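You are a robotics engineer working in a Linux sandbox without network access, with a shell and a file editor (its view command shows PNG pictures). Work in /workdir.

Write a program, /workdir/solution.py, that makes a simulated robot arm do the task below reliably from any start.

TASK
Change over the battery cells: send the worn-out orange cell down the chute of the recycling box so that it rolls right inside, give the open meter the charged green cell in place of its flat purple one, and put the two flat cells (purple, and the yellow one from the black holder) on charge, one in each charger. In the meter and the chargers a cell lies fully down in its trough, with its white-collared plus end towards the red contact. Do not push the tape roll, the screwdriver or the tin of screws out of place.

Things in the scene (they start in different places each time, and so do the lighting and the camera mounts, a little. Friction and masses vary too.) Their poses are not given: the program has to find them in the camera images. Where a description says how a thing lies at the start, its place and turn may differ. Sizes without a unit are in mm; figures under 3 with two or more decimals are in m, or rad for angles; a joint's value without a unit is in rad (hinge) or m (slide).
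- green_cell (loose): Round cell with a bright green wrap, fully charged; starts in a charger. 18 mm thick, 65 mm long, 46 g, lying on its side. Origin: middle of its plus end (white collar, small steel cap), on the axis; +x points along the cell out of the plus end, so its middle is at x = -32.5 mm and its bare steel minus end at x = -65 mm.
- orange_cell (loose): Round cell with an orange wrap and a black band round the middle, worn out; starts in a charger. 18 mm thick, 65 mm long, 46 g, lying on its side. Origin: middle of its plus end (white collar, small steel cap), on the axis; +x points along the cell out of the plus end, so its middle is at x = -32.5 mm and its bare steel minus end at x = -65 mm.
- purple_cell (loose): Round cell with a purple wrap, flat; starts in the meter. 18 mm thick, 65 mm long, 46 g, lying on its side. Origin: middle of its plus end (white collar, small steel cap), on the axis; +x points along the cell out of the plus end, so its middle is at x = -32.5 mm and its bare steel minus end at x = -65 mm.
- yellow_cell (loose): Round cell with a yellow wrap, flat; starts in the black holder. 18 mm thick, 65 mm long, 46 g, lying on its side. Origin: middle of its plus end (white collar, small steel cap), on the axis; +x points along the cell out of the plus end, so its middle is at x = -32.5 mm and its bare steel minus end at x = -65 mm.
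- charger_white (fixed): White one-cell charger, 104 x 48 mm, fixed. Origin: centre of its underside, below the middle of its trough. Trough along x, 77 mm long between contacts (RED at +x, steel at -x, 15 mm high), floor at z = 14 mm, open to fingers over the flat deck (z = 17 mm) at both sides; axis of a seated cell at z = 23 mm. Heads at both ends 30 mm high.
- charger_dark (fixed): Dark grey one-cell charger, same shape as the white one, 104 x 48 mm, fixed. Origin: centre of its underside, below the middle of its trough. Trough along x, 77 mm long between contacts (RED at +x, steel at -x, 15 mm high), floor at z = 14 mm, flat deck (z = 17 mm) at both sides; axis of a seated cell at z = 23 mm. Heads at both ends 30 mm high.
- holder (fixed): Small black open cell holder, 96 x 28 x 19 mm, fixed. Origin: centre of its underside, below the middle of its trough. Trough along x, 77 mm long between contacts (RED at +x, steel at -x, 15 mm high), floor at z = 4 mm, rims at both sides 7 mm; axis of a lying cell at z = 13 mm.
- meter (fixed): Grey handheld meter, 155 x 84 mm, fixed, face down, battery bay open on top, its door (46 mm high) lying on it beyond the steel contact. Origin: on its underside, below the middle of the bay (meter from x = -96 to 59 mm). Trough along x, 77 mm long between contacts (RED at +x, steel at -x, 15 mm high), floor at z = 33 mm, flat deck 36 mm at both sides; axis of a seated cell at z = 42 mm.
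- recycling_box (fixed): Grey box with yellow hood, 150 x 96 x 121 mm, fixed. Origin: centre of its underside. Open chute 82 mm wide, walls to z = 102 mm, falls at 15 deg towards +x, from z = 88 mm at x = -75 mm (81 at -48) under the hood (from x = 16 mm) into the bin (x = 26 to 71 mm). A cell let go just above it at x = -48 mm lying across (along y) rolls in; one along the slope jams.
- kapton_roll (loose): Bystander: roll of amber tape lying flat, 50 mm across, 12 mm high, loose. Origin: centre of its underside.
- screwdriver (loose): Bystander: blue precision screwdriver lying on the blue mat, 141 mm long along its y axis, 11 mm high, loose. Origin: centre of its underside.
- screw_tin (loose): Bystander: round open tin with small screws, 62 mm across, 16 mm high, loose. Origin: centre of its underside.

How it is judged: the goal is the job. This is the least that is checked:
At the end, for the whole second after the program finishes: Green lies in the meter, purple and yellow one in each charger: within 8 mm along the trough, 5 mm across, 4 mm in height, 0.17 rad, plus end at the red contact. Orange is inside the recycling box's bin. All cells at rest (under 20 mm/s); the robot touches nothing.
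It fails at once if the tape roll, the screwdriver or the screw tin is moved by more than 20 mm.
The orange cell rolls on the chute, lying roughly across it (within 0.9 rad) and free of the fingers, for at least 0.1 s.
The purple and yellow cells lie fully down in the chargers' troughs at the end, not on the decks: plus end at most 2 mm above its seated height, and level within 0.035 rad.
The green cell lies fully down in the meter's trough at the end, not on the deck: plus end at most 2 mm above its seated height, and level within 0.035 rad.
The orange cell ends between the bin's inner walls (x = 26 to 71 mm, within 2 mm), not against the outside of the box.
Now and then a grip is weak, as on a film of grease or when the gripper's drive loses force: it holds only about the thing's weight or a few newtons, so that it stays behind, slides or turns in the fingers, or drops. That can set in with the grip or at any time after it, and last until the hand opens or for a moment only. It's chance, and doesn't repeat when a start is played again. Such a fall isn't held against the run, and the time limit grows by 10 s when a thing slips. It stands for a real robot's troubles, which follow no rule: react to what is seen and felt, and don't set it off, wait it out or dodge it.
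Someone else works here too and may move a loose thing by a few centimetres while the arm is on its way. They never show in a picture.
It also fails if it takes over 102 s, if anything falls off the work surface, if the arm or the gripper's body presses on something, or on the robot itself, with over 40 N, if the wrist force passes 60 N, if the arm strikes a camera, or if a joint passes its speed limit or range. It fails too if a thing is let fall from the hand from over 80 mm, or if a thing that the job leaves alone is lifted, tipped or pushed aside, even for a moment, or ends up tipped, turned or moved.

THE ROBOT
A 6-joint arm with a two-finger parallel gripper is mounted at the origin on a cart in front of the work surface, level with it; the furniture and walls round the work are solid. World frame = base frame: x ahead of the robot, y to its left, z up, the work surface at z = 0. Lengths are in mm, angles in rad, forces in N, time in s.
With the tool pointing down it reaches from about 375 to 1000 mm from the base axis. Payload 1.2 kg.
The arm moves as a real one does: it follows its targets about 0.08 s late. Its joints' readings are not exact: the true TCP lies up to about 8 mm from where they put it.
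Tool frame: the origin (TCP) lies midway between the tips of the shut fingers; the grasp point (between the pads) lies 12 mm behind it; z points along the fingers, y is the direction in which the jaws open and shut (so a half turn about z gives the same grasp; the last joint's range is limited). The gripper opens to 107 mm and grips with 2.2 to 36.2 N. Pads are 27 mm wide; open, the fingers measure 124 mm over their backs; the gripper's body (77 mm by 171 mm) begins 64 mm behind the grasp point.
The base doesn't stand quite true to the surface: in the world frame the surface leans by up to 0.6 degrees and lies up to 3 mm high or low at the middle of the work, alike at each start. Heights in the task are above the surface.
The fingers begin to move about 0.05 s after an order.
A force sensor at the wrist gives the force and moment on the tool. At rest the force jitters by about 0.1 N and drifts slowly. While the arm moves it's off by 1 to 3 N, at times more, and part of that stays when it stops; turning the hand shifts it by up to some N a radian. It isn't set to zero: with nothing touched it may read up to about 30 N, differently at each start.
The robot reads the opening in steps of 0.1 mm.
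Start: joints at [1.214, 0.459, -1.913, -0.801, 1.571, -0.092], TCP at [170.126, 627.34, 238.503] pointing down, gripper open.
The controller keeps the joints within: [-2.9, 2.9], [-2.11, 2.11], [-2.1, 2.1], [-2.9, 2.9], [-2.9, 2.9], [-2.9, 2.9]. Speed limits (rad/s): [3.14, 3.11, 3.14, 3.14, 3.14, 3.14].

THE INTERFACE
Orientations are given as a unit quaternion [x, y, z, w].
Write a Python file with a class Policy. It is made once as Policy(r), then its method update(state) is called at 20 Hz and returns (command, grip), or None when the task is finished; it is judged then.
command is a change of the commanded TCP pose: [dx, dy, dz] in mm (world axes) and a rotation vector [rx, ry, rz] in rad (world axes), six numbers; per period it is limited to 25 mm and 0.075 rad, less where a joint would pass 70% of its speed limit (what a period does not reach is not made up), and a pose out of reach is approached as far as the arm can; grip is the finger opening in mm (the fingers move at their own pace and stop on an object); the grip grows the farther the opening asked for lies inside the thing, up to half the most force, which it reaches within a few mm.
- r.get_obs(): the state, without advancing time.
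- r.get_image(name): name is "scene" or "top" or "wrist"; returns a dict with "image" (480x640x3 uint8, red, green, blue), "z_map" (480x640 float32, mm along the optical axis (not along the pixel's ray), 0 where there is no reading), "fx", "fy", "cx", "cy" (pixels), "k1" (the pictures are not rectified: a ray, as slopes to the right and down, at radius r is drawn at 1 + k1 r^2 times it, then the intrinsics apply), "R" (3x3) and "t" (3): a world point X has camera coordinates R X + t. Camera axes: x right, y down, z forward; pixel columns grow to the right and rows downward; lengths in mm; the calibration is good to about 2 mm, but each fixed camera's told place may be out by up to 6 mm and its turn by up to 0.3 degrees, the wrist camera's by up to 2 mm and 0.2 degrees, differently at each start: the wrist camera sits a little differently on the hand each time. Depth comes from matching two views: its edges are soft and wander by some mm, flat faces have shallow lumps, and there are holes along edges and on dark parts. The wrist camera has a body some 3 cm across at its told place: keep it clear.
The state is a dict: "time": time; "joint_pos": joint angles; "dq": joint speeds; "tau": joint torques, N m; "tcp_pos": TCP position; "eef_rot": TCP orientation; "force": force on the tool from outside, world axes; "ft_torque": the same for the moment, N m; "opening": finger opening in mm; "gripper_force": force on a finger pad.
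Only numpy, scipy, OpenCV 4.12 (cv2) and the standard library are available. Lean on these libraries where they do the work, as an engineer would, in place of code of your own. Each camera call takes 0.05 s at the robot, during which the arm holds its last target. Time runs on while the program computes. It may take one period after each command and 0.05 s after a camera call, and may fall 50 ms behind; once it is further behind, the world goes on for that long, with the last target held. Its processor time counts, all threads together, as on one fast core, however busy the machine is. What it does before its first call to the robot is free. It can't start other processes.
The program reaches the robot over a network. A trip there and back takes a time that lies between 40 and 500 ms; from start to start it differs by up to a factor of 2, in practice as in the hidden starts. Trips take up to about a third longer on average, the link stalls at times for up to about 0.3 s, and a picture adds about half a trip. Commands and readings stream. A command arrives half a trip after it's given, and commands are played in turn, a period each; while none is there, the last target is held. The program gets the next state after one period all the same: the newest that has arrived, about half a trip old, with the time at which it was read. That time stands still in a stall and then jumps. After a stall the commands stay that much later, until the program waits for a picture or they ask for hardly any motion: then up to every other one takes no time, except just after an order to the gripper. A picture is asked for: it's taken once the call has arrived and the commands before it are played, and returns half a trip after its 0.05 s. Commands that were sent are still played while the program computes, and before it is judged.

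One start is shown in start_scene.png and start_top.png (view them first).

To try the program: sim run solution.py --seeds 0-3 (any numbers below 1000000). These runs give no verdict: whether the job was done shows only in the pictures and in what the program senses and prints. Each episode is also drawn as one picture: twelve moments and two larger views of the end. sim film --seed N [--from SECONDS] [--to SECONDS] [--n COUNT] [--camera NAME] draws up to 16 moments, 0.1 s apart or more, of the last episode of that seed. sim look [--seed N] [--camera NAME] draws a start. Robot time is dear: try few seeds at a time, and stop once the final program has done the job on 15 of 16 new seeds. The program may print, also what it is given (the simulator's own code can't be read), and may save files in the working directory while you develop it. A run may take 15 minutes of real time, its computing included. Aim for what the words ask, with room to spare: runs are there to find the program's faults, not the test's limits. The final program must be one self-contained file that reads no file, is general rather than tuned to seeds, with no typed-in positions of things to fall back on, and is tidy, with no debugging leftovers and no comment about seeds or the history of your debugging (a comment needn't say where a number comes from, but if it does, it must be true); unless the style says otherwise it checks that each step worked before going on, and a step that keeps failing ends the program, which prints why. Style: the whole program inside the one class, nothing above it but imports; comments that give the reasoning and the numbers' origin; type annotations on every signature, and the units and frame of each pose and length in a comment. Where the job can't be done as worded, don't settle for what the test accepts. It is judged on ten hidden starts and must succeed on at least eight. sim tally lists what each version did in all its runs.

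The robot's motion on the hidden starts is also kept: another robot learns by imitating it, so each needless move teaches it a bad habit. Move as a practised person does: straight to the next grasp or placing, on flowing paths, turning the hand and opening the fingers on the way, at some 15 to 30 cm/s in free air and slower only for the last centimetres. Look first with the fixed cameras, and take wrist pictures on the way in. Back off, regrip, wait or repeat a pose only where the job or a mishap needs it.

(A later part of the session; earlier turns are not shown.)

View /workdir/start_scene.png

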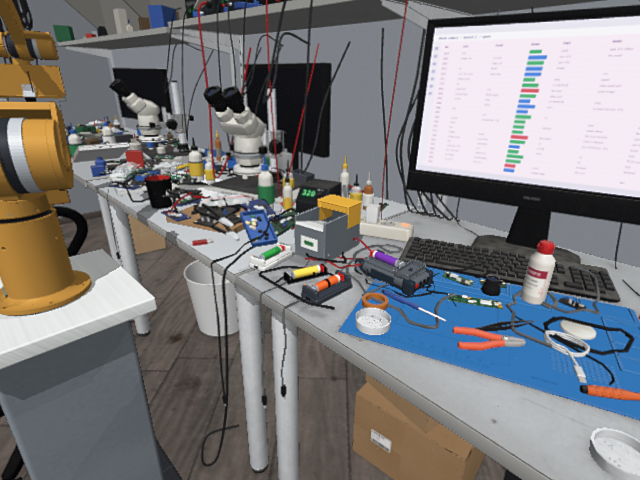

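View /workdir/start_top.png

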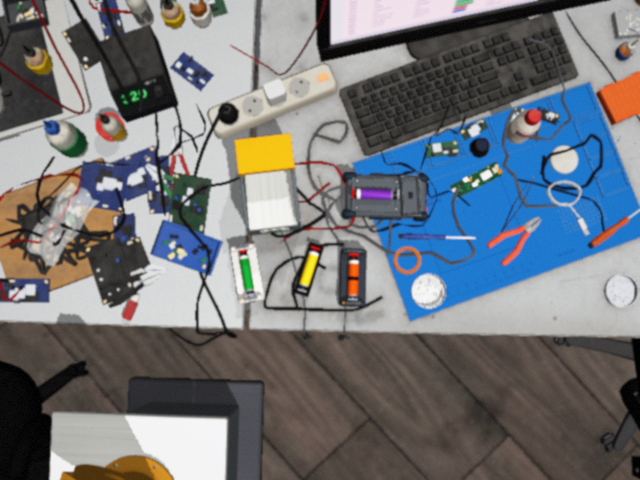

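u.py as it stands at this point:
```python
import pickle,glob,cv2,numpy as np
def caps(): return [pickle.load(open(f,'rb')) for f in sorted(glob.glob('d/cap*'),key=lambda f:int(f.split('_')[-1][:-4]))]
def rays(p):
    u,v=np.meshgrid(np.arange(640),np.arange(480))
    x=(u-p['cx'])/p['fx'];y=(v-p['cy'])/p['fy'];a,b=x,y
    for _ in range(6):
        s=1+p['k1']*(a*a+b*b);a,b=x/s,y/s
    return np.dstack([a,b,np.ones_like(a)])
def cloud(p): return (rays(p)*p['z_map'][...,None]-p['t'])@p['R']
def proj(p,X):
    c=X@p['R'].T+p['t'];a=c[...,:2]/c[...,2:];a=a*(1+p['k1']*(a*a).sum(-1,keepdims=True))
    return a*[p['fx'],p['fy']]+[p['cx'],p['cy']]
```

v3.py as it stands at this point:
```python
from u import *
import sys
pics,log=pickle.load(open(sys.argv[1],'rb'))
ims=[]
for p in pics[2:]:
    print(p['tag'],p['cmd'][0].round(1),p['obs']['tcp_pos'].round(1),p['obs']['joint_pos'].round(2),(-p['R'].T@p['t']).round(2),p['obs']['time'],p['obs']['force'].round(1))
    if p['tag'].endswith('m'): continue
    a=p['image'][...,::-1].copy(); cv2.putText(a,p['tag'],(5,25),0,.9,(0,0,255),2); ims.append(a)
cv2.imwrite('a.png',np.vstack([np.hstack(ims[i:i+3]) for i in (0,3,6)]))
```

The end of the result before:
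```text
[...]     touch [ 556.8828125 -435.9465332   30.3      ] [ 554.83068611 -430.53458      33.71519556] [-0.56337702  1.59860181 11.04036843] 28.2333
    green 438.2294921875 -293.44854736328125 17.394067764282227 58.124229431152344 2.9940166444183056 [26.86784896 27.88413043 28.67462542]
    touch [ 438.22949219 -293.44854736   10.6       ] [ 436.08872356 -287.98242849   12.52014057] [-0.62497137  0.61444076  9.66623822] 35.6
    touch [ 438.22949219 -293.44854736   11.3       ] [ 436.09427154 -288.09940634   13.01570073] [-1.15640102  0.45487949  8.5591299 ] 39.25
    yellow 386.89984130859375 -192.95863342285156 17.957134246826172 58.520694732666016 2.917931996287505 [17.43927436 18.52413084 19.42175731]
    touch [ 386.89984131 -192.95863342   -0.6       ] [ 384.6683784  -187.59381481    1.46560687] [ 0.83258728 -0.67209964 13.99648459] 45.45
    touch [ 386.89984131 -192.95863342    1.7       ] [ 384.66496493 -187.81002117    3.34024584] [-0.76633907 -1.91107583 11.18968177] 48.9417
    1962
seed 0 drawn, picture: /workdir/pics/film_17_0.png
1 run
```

```bash
cd /workdir; cat > v3.py <<'E'
from u import *
import sys
np.set_printoptions(suppress=True,precision=2,linewidth=170)
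pics,log=pickle.load(open(sys.argv[1],'rb'))
ims=[]
for p in pics[2:]:
    print(p['tag'],p['cmd'][0].round(1),p['obs']['tcp_pos'].round(1),p['obs']['joint_pos'].round(2),(-p['R'].T@p['t']).round(2),p['obs']['time'],p['obs']['force'].round(1),p['obs']['opening'],p['obs']['gripper_force'])
    if p['tag'].endswith('m') or (p['tag'].endswith('150') and p['tag']!='hood150') or p['tag'].endswith('low'): continue
    a=p['image'][...,::-1].copy(); cv2.putText(a,p['tag'],(5,25),0,.9,(0,0,255),2); ims.append(a)
h=ims.pop(3); 
cv2.imwrite('a.png',np.vstack([np.hstack(ims[i:i+3]) for i in range(0,12,3)])); cv2.imwrite('b.png',h)
for st,p,q,g in log[30:75:2]: print(st['time'],st['joint_pos'],st['dq'],p-st['tcp_pos'])
for st,p,q,g in log[180:300]: print(st['time'],p[2].round(2),st['tcp_pos'],st['force'],g,st['opening'],st['gripper_force'])
E
python3 v3.py d/ex_1962.pkl
```

View /workdir/a.png

View /workdir/b.png

View /workdir/pics/film_17_0.png

```text
orange150 [ 406.4 -382.3  150. ] [ 404.3 -376.8  150.5] [-0.85  0.88 -1.34  2.5  -1.56 -0.83] [ 335.08 -395.5   308.6 ] 7.225 [  4.6  13.4 -27.3] 36.043 0.0
orange55m [ 406.4 -382.3   73. ] [ 403.7 -376.    71.9] [-0.85  0.98 -1.36  2.37 -1.56 -0.83] [ 335.06 -395.48  236.56] 7.7917 [  4.6  13.6 -28.6] 36.043 0.0
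orange55 [ 406.4 -382.3   73. ] [ 404.5 -377.    74.3] [-0.85  0.97 -1.36  2.37 -1.56 -0.83] [ 335.08 -395.5   232.25] 8.1083 [  4.8  13.2 -27.4] 36.043 0.0
orangelow [ 401.  -386.1   13.1] [ 399.  -380.7   12.8] [-0.87  1.06 -1.36  2.28 -1.56 -0.62] [ 327.34 -383.98  170.85] 11.575 [  4.6  13.9 -27.2] 36.043 0.0
orangeheld [ 401.  -386.1   13.1] [ 399.  -380.6   13.6] [-0.87  1.06 -1.36  2.29 -1.56 -0.62] [ 327.29 -383.89  171.61] 12.3917 [  4.8  13.7 -27.4] 17.556 18.032130897045135
orangeup [ 401.  -386.1   48.1] [ 399.2 -380.8   49.5] [-0.87  1.01 -1.37  2.33 -1.56 -0.62] [ 327.42 -384.05  208.34] 13.0583 [  4.8  13.7 -27.8] 17.556 18.032108545303345
hood150 [ 494.8 -112.4  150. ] [ 492.6 -106.7  150.5] [-0.33  0.8  -1.51  2.39 -1.57 -1.88] [ 511.3  -175.99  308.54] 18.4833 [  7.9   9.8 -27.3] 36.043 0.0
purple150 [ 563.5 -435.2  150. ] [ 560.9 -430.2  149.8] [-0.68  1.09 -0.78  2.67 -1.38 -2.24] [ 579.55 -458.56  319.87] 20.7 [  8.2  10.3 -26.9] 36.043 0.0
purple55m [ 563.5 -435.2   92. ] [ 560.7 -429.2   90.7] [-0.68  1.15 -0.82  2.57 -1.38 -2.24] [ 579.98 -457.73  267.92] 21.2167 [  8.4  10.  -27.2] 36.043 0.0
purple55 [ 563.5 -435.2   92. ] [ 561.3 -429.8   92.9] [-0.68  1.15 -0.82  2.57 -1.38 -2.24] [ 580.   -457.74  263.02] 21.5333 [  7.9  10.6 -26.7] 36.043 0.0
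purplelow [ 556.9 -435.9   34.1] [ 554.7 -430.5   34.1] [-0.69  1.2  -0.87  2.46 -1.39 -2.29] [ 574.44 -457.85  204.42] 24.85 [  8.5  10.4 -22.3] 36.043 2.2285484211943185
purpleheld [ 556.9 -435.9   34.1] [ 554.6 -430.5   34.2] [-0.69  1.2  -0.87  2.46 -1.39 -2.29] [ 574.22 -457.94  204.48] 25.6667 [  8.2  10.2 -27.1] 17.556 17.98975762303428
purpleup [ 556.9 -435.9   69.1] [ 555.  -430.9   70.8] [-0.69  1.15 -0.87  2.51 -1.39 -2.29] [ 574.37 -458.09  242.09] 26.3333 [  8.   10.  -27.2] 17.556 17.98614263534546
green150 [ 443.7 -290.1  150. ] [ 441.6 -284.5  150.3] [-0.68  0.83 -1.43  2.44 -1.56 -0.66] [ 372.55 -303.22  308.46] 31.875 [  4.7  13.2 -27.3] 36.043 0.0
green55m [ 443.7 -290.1   73. ] [ 440.7 -284.    71.8] [-0.68  0.94 -1.46  2.31 -1.56 -0.66] [ 372.15 -303.25  236.75] 32.4417 [  4.3  13.2 -28.5] 36.043 0.0
green55 [ 443.7 -290.1   73. ] [ 441.6 -284.7   74.3] [-0.68  0.94 -1.46  2.31 -1.56 -0.66] [ 372.19 -303.31  232.28] 32.7583 [  4.5  13.  -27. ] 36.043 0.0
greenlow [ 438.2 -293.4   13.1] [ 436.2 -288.    12.8] [-0.69  1.03 -1.47  2.22 -1.56 -0.52] [ 364.97 -296.32  170.76] 36.1167 [  4.6  13.5 -27.2] 36.043 0.0
greenheld [ 438.2 -293.4   13.1] [ 436.2 -287.9   13.6] [-0.69  1.02 -1.47  2.22 -1.56 -0.52] [ 364.88 -296.22  171.65] 36.9333 [  4.5  13.8 -27.9] 17.556 18.084885478019714
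greenup [ 438.2 -293.4   48.1] [ 436.4 -288.1   49.5] [-0.69  0.97 -1.47  2.27 -1.56 -0.52] [ 365.05 -296.37  208.26] 37.6 [  4.6  13.5 -28.2] 17.556 18.084934651851654
yellow150 [ 392.  -189.1  150. ] [ 390.  -183.4  150.5] [-0.57  0.7  -1.74  2.27 -1.56 -0.55] [ 320.81 -201.96  308.88] 41.4667 [  4.9  13.1 -27.5] 36.043 0.0
yellow55m [ 392.  -189.1   63. ] [ 388.9 -183.1   61.6] [-0.57  0.85 -1.76  2.1  -1.56 -0.55] [ 320.57 -202.39  225.86] 42.0833 [  4.9  13.2 -28.5] 36.043 0.0
yellow55 [ 392.  -189.1   63. ] [ 390.2 -184.    64.3] [-0.57  0.84 -1.76  2.1  -1.56 -0.55] [ 320.68 -202.47  222.21] 42.3917 [  4.5  13.  -27.3] 36.043 0.0
yellowlow [ 386.9 -193.     1.9] [ 384.7 -187.6    1.8] [-0.59  0.95 -1.77  2.   -1.56 -0.34] [ 313.18 -190.47  159.88] 46.0083 [  3.9  13.4 -27.2] 36.043 0.5192337934749958
yellowheld [ 386.9 -193.     1.9] [ 384.6 -188.9    3.2] [-0.59  0.95 -1.77  2.   -1.56 -0.34] [ 313.   -191.29  161.39] 46.825 [  4.3  10.1 -19.1] 17.556 20.499246281322456
yellowup [ 386.9 -193.    36.9] [ 385.2 -187.6   38. ] [-0.59  0.89 -1.77  2.05 -1.56 -0.34] [ 313.35 -190.48  196.66] 47.4917 [  4.6  13.5 -28.2] 17.556 18.08104544878006
1.7583 [ 0.95  0.46 -1.91 -0.2   0.97 -0.19] [-0.36 -0.   -0.    0.8  -0.8  -0.14] [ 19.87 -36.49   7.85]
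1.8583 [ 0.91  0.46 -1.91 -0.12  0.89 -0.21] [-0.38  0.   -0.    0.83 -0.83 -0.15] [ 19.25 -36.39   9.61]
1.9583 [ 0.87  0.46 -1.91 -0.03  0.8  -0.22] [-0.4   0.   -0.    0.86 -0.86 -0.15] [ 18.63 -35.77  10.93]
2.0583 [ 0.83  0.46 -1.91  0.06  0.71 -0.24] [-0.42 -0.    0.    0.89 -0.89 -0.16] [ 18.07 -34.74  11.69]
2.1583 [ 0.79  0.46 -1.91  0.15  0.62 -0.25] [-0.43  0.    0.    0.91 -0.92 -0.16] [ 17.54 -33.43  11.77]
2.25 [ 0.75  0.46 -1.91  0.23  0.54 -0.27] [-0.44 -0.    0.    0.93 -0.94 -0.17] [ 18.28 -34.37  12.01]
2.3583 [ 0.7   0.46 -1.91  0.33  0.43 -0.29] [-0.46 -0.   -0.    0.94 -0.96 -0.18] [ 16.33 -30.52   9.76]
2.4583 [ 0.65  0.46 -1.91  0.43  0.34 -0.31] [-0.47 -0.   -0.    0.95 -0.97 -0.19] [ 15.43 -29.19   7.69]
2.55 [ 0.61  0.46 -1.91  0.52  0.25 -0.32] [-0.48 -0.   -0.01  0.94 -0.98 -0.21] [ 15.25 -30.15   5.55]
2.6583 [ 0.55  0.46 -1.92  0.62  0.14 -0.35] [-0.49 -0.02 -0.04  0.87 -0.98 -0.28] [ 12.5  -27.05   2.12]
2.7583 [ 0.51  0.45 -1.92  0.69  0.05 -0.38] [-0.43 -0.01  0.06  1.19 -0.76  0.27] [ 11.14 -26.37  -0.81]
2.85 [ 0.47  0.46 -1.9   0.82 -0.03 -0.35] [-0.44  0.11  0.16  1.23 -0.93  0.09] [ 11.45 -31.38  -5.55]
2.9583 [ 0.42  0.47 -1.9   0.94 -0.13 -0.36] [-0.5   0.01 -0.    0.99 -0.97 -0.16] [  7.26 -29.86  -7.04]
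3.0583 [ 0.37  0.47 -1.9   1.04 -0.23 -0.37] [-0.51  0.   -0.01  0.97 -0.97 -0.18] [  3.76 -28.81  -9.65]
3.1583 [ 0.32  0.47 -1.9   1.13 -0.32 -0.39] [-0.51 -0.   -0.02  0.95 -0.96 -0.18] [  0.07 -27.64 -11.51]
3.2583 [ 0.26  0.47 -1.9   1.23 -0.42 -0.41] [-0.51 -0.   -0.02  0.94 -0.95 -0.18] [ -3.75 -26.26 -12.59]
3.3583 [ 0.21  0.47 -1.91  1.32 -0.51 -0.43] [-0.52 -0.   -0.02  0.92 -0.94 -0.19] [ -7.46 -24.59 -12.83]
3.4583 [ 0.16  0.47 -1.91  1.41 -0.61 -0.45] [-0.52 -0.01 -0.02  0.89 -0.92 -0.19] [-10.83 -22.63 -12.39]
3.5583 [ 0.11  0.47 -1.91  1.5  -0.7  -0.46] [-0.51 -0.01 -0.02  0.87 -0.9  -0.18] [-13.72 -20.45 -11.45]
3.6583 [ 0.06  0.46 -1.91  1.59 -0.79 -0.48] [-0.52 -0.01 -0.02  0.84 -0.87 -0.18] [-15.37 -18.15 -10.12]
3.7583 [ 0.01  0.46 -1.91  1.67 -0.87 -0.5 ] [-0.51 -0.    0.    0.82 -0.84 -0.19] [-14.82 -16.03  -8.78]
3.8583 [-0.04  0.47 -1.91  1.75 -0.95 -0.52] [-0.51  0.03  0.06  0.79 -0.81 -0.19] [-13.06 -14.35  -7.67]
3.9583 [-0.09  0.47 -1.9   1.83 -1.03 -0.54] [-0.5   0.07  0.1   0.77 -0.77 -0.19] [-11.45 -13.19  -6.24]
9.6667 19.8 [ 398.74 -380.53   21.52] [  4.44  13.41 -27.21] 36 36.043 0.0
9.7167 19.4 [ 398.75 -380.51   21.17] [  4.44  13.46 -27.5 ] 36 36.043 0.0
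9.7667 19.0 [ 398.76 -380.48   20.77] [  4.41  13.63 -27.3 ] 36 36.043 0.0
9.8167 18.6 [ 398.78 -380.49   20.35] [  4.76  13.6  -27.38] 36 36.043 0.0
9.8667 18.2 [ 398.8  -380.51   19.93] [  4.58  13.61 -27.37] 36 36.043 0.0
9.9167 17.8 [ 398.83 -380.53   19.53] [  4.62  13.67 -27.12] 36 36.043 0.0
9.9667 17.4 [ 398.84 -380.54   19.12] [  4.28  13.47 -27.32] 36 36.043 0.0
10.0167 17.0 [ 398.86 -380.56   18.72] [  4.26  13.59 -27.33] 36 36.043 0.0
10.0583 16.6 [ 398.87 -380.57   18.39] [  4.67  13.97 -27.18] 36 36.043 0.0
10.1167 16.2 [ 398.88 -380.58   17.93] [  4.85  13.81 -27.27] 36 36.043 0.0
10.1667 15.8 [ 398.89 -380.59   17.53] [  4.6   14.04 -27.22] 36 36.043 0.0
10.2083 15.4 [ 398.89 -380.59   17.2 ] [  4.54  13.86 -27.38] 36 36.043 0.0
10.2667 15.0 [ 398.9  -380.6    16.74] [  4.57  13.68 -27.45] 36 36.043 0.0
10.3167 14.6 [ 398.9  -380.6    16.34] [  4.67  13.49 -27.29] 36 36.043 0.0
10.3667 14.2 [ 398.91 -380.61   15.94] [  4.56  13.56 -27.24] 36 36.043 0.0
10.4167 13.8 [ 398.9  -380.61   15.54] [  4.59  13.83 -27.11] 36 36.043 0.0
10.4667 13.4 [ 398.91 -380.61   15.14] [  4.89  14.08 -27.31] 36 36.043 0.0
10.5167 13.0 [ 398.9  -380.61   14.74] [  4.62  13.95 -27.39] 36 36.043 0.0
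10.5667 12.6 [ 398.91 -380.61   14.34] [  4.56  13.73 -27.31] 36 36.043 0.0
10.6167 12.2 [ 398.91 -380.61   13.94] [  4.68  13.78 -27.21] 36 36.043 0.0
10.6667 11.8 [ 398.91 -380.61   13.54] [  4.92  13.7  -27.05] 36 36.043 0.0
10.7167 11.4 [ 398.91 -380.61   13.14] [  4.71  13.72 -26.88] 36 36.043 0.0
10.7667 11.0 [ 398.91 -380.61   12.74] [  4.43  13.82 -27.04] 36 36.043 0.022594317507345994
10.8167 10.6 [ 398.92 -380.62   12.68] [  4.33  14.17 -21.92] 36 36.043 2.557529214536771
10.8667 10.6 [ 398.91 -380.62   12.66] [  4.41  14.46 -19.71] 36 36.043 3.7233283719979227
10.9167 10.6 [ 398.91 -380.62   12.65] [  4.39  14.66 -18.18] 36 36.043 4.4788483902812
10.9667 10.6 [ 398.91 -380.62   12.65] [  4.2   14.86 -17.33] 36 36.043 4.902683382388204
11.0167 10.6 [ 398.91 -380.62   12.65] [  4.15  14.85 -17.58] 36 36.043 4.830391004215926
11.0667 10.71 [ 398.91 -380.62   12.65] [  4.14  14.93 -17.58] 36 36.043 4.812428550794721
11.1167 10.99 [ 398.91 -380.62   12.65] [  4.02  14.82 -17.57] 36 36.043 4.810717413201928
11.1667 11.39 [ 398.91 -380.62   12.65] [  4.01  14.84 -17.53] 36 36.043 4.813465748447925
11.2167 11.85 [ 398.91 -380.62   12.65] [  4.12  14.79 -17.94] 36 36.043 4.728265525773168
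11.2667 12.31 [ 398.91 -380.62   12.65] [  4.44  14.47 -18.12] 36 36.043 4.537891312502325
11.3167 12.71 [ 398.91 -380.61   12.66] [  4.57  14.07 -18.84] 36 36.043 4.223465253598988
11.3667 12.99 [ 398.91 -380.62   12.67] [  3.97  14.48 -21.38] 36 36.043 2.8922123566735536
11.4083 13.1 [ 398.92 -380.62   12.68] [  3.67  14.69 -23.51] 36 36.043 1.8623214249964803
11.625 13.1 [ 399.02 -380.66   12.88] [  4.46  13.93 -27.09] 10 36.043 0.0
11.675 13.1 [ 399.02 -380.65   12.97] [  4.49  13.72 -27.22] 10 35.777 0.0
11.725 13.1 [ 399.01 -380.64   13.08] [  4.64  13.86 -27.15] 10 30.191000000000003 0.0
11.7667 13.1 [ 398.99 -380.7    13.19] [  3.9   12.83 -27.18] 10 23.009 0.27582404531131033
11.825 13.1 [ 399.03 -380.73   13.37] [  4.12  12.95 -25.9 ] 10 17.556 18.03320825099945
11.875 13.1 [ 399.08 -380.75   13.47] [  4.47  13.48 -27.3 ] 10 17.556 18.032014667987823
11.925 13.1 [ 399.07 -380.73   13.5 ] [  4.68  13.54 -27.28] 10 17.556 18.0318483710289
11.975 13.1 [ 399.05 -380.71   13.49] [  4.85  13.41 -27.34] 10 17.556 18.0320405960083
12.025 13.1 [ 399.04 -380.69   13.49] [  4.75  13.45 -27.33] 10 17.556 18.032444715499878
12.075 13.1 [ 399.03 -380.69   13.49] [  4.82  13.59 -27.22] 10 17.556 18.032508194446564
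12.125 13.1 [ 399.02 -380.68   13.49] [  4.88  13.42 -27.15] 10 17.556 18.032389283180237
12.175 13.1 [ 399.02 -380.67   13.48] [  4.83  13.38 -27.23] 10 17.556 18.03192526102066
12.225 13.1 [ 399.02 -380.67   13.5 ] [  4.7   13.68 -27.3 ] 10 17.556 18.032038807868958
12.275 13.1 [ 399.01 -380.66   13.52] [  4.79  13.52 -27.43] 10 17.556 18.032316863536835
12.4417 14.6 [ 398.96 -380.6    13.56] [  4.65  13.84 -27.41] 10 17.556 18.032207787036896
12.4917 18.57 [ 398.93 -380.56   13.65] [  4.8   14.   -27.87] 10 17.556 18.031614124774933
12.5417 24.17 [ 398.76 -380.35   14.48] [  4.77  14.1  -28.5 ] 10 17.556 18.032115697860718
12.5917 30.6 [ 398.53 -380.07   17.13] [  4.47  14.31 -28.81] 10 17.556 18.03198516368866
12.6417 37.03 [ 398.44 -379.95   21.95] [  4.25  14.19 -28.36] 10 17.556 18.031559586524963
12.6917 42.63 [ 398.56 -380.1    28.42] [  4.28  13.71 -28.28] 10 17.556 18.032016456127167
12.7417 46.6 [ 398.84 -380.42   35.56] [  4.5   13.7  -27.37] 10 17.556 18.032096922397614
12.7917 48.1 [ 399.14 -380.78   42.25] [  4.29  14.1  -27.66] 10 17.556 18.032077252864838
12.8417 48.1 [ 399.38 -381.07   47.4 ] [  4.19  13.8  -26.88] 10 17.556 18.031927943229675
12.8917 48.1 [ 399.54 -381.25   50.19] [  4.45  13.56 -27.11] 10 17.556 18.031724989414215
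12.9417 48.1 [ 399.54 -381.26   50.7 ] [  4.6   13.58 -27.75] 10 17.556 18.03180992603302
13.1083 46.81 [ 399.05 -380.67   49.  ] [  4.77  14.   -27.96] 10 17.556 18.031571209430695
13.1583 43.41 [ 398.96 -380.56   48.63] [  4.79  13.78 -27.65] 10 17.556 18.03173393011093
13.2083 38.61 [ 398.89 -380.47   47.86] [  4.73  13.67 -27.14] 10 17.556 18.031951189041138
13.2583 33.1 [ 399.03 -380.64   45.49] [  4.44  13.85 -27.34] 10 17.556 18.031691014766693
13.3083 27.59 [ 399.12 -380.74   41.34] [  4.65  13.65 -27.53] 10 17.556 18.03202986717224
13.35 22.79 [ 399.05 -380.66   36.81] [  5.19  13.74 -27.3 ] 10 17.556 18.031675815582275
13.4 19.39 [ 398.82 -380.39   30.76] [  4.56  13.92 -28.02] 10 17.556 18.03191363811493
13.4583 18.1 [ 398.46 -379.97   24.05] [  4.4   14.13 -27.73] 10 17.556 18.031501471996307
13.5083 18.1 [ 398.23 -379.71   19.64] [  4.48  14.27 -28.59] 10 17.556 18.031927049160004
13.5583 18.1 [ 398.1  -379.55   17.23] [  4.49  13.85 -28.74] 10 17.556 18.031561374664307
13.6083 18.1 [ 398.16 -379.62   16.78] [  4.73  13.77 -28.09] 10 17.556 18.031747341156006
13.6583 18.1 [ 398.35 -379.84   17.07] [  4.71  13.44 -27.98] 10 17.556 18.032048642635345
13.7 17.7 [ 398.52 -380.04   17.47] [  4.73  13.6  -27.98] 10 17.556 18.031858205795288
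13.7583 17.3 [ 398.73 -380.28   17.99] [  4.88  13.74 -27.92] 10 17.556 18.031905591487885
13.8083 16.9 [ 398.87 -380.46   18.14] [  4.64  13.76 -27.76] 10 17.556 18.032103180885315
13.8583 16.5 [ 398.97 -380.57   18.04] [  4.6   13.8  -27.85] 10 17.556 18.03184747695923
13.9083 16.1 [ 399.06 -380.68   17.96] [  4.6   13.92 -27.68] 10 17.556 18.031915426254272
13.9583 15.7 [ 399.15 -380.78   17.85] [  4.19  13.92 -27.5 ] 10 17.556 18.032157719135284
14.0083 15.3 [ 399.19 -380.84   17.57] [  4.5   13.99 -27.64] 10 17.556 18.03147554397583
14.0583 14.9 [ 399.19 -380.83   17.12] [  4.51  14.26 -27.73] 10 17.556 18.031438887119293
14.1083 14.5 [ 399.14 -380.77   16.57] [  4.51  14.03 -27.64] 10 17.556 18.031693696975708
14.1583 14.1 [ 399.09 -380.72   15.99] [  4.57  14.1  -27.81] 10 17.556 18.031718730926514
14.2083 13.7 [ 399.04 -380.66   15.43] [  4.65  13.88 -27.71] 10 17.556 18.03210139274597
14.2583 13.3 [ 399.01 -380.62   14.91] [  4.47  13.83 -27.91] 10 17.556 18.03190916776657
14.3083 12.9 [ 398.99 -380.6    14.44] [  4.46  13.93 -27.75] 10 17.556 18.03204506635666
14.3583 12.5 [ 398.96 -380.61   14.  ] [  4.51  13.77 -27.92] 10 17.556 18.03196907043457
14.4083 12.1 [ 398.94 -380.61   13.57] [  4.67  13.56 -27.36] 10 17.556 18.03252875804901
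14.4583 11.7 [ 398.91 -380.65   13.33] [  4.37  12.96 -24.69] 10 17.556 18.03326278924942
14.5083 11.3 [ 398.91 -380.77   13.23] [  4.17  12.82 -22.64] 10 17.556 18.032875657081604
14.5583 11.3 [ 398.9  -380.87   13.16] [  4.07  12.61 -20.81] 10 17.556 18.06068522448186
14.6083 11.3 [ 398.91 -380.87   13.13] [  3.87  13.21 -18.15] 10 17.556 18.459477573051117
14.6583 11.3 [ 398.91 -380.87   13.13] [  3.74  13.27 -18.33] 10 17.556 18.429398921434768
14.7083 11.3 [ 398.91 -380.87   13.13] [  3.91  13.26 -18.28] 10 17.556 18.429368007928133
14.7583 11.3 [ 398.91 -380.87   13.13] [  3.89  13.26 -18.34] 36 17.556 18.429841309553012
14.8083 11.3 [ 398.87 -380.98   13.1 ] [  3.66  10.79 -19.93] 36 17.955000000000002 6.2691818294115365
14.8583 11.3 [ 398.53 -382.67   13.21] [  1.49   9.05 -21.38] 36 23.275000000000002 1.999232032103464
14.9083 11.3 [ 398.7  -383.39   13.22] [  3.44   0.62 -17.43] 36 30.989000000000004 5.50078325526556
14.9583 11.3 [ 399.   -383.1    13.05] [  3.5   12.88 -23.1 ] 36 34.181000000000004 0.9403482661954854
15.0083 11.3 [ 399.28 -382.3    12.62] [  7.6   11.81 -19.07] 36 35.378 4.2509649018757045
15.0583 11.3 [ 399.34 -382.1    12.63] [  5.91  12.63 -20.3 ] 36 35.777 3.551608936395496
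15.1083 11.3 [ 399.35 -382.03   12.63] [  5.55  12.72 -20.97] 36 35.910000000000004 3.2352936384268105
15.1583 11.3 [ 399.36 -382.01   12.63] [  5.5   12.72 -20.89] 36 36.043 3.257862429600209
15.2083 11.3 [ 399.36 -382.     12.63] [  5.47  12.64 -20.89] 36 36.043 3.2581010833382607
15.2583 12.86 [ 399.36 -382.     12.63] [  5.45  12.65 -20.79] 36 36.043 3.2663412345573306
15.3083 17.26 [ 399.36 -381.99   12.64] [  5.81  12.11 -21.49] 36 36.043 2.9377624369226396
15.35 24.1 [ 399.32 -381.88   12.76] [  4.77  13.38 -27.88] 36 36.043 0.024317862607858842
15.4083 32.97 [ 398.61 -380.78   15.07] [  4.41  13.51 -28.21] 36 36.043 0.0
15.4583 43.47 [ 398.34 -379.94   20.3 ] [  4.62  14.45 -28.13] 36 36.043 0.0
15.5 55.19 [ 398.56 -379.58   26.99] [  4.69  13.54 -27.97] 36 36.043 0.0
15.5583 67.71 [ 399.28 -379.39   39.28] [  4.85  12.94 -27.95] 36 36.043 0.0
15.6083 80.65 [ 399.88 -379.11   51.49] [  5.49  13.73 -27.49] 36 36.043 0.0
15.6583 93.59 [ 400.5  -378.84   64.45] [  5.83  13.26 -28.09] 36 36.043 0.0
15.7 106.11 [ 401.05 -378.65   75.51] [  4.68  13.88 -27.2 ] 36 36.043 0.0
15.7583 117.83 [ 401.77 -378.36   91.  ] [  5.68  13.96 -27.73] 36 36.043 0.0
15.8 128.33 [ 402.26 -378.13  101.8 ] [  4.9   14.23 -27.21] 36 36.043 0.0
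15.8583 137.2 [ 402.89 -377.82  116.1 ] [  5.1   14.31 -27.57] 36 36.043 0.0
15.9 144.04 [ 403.3  -377.61  125.43] [  5.04  13.99 -27.26] 36 36.043 0.0
15.9583 148.44 [ 403.8  -377.36  136.74] [  4.88  14.13 -27.11] 36 36.043 0.0
16.0083 150.0 [ 404.17 -377.21  144.31] [  4.27  13.97 -25.92] 36 36.043 0.0
```

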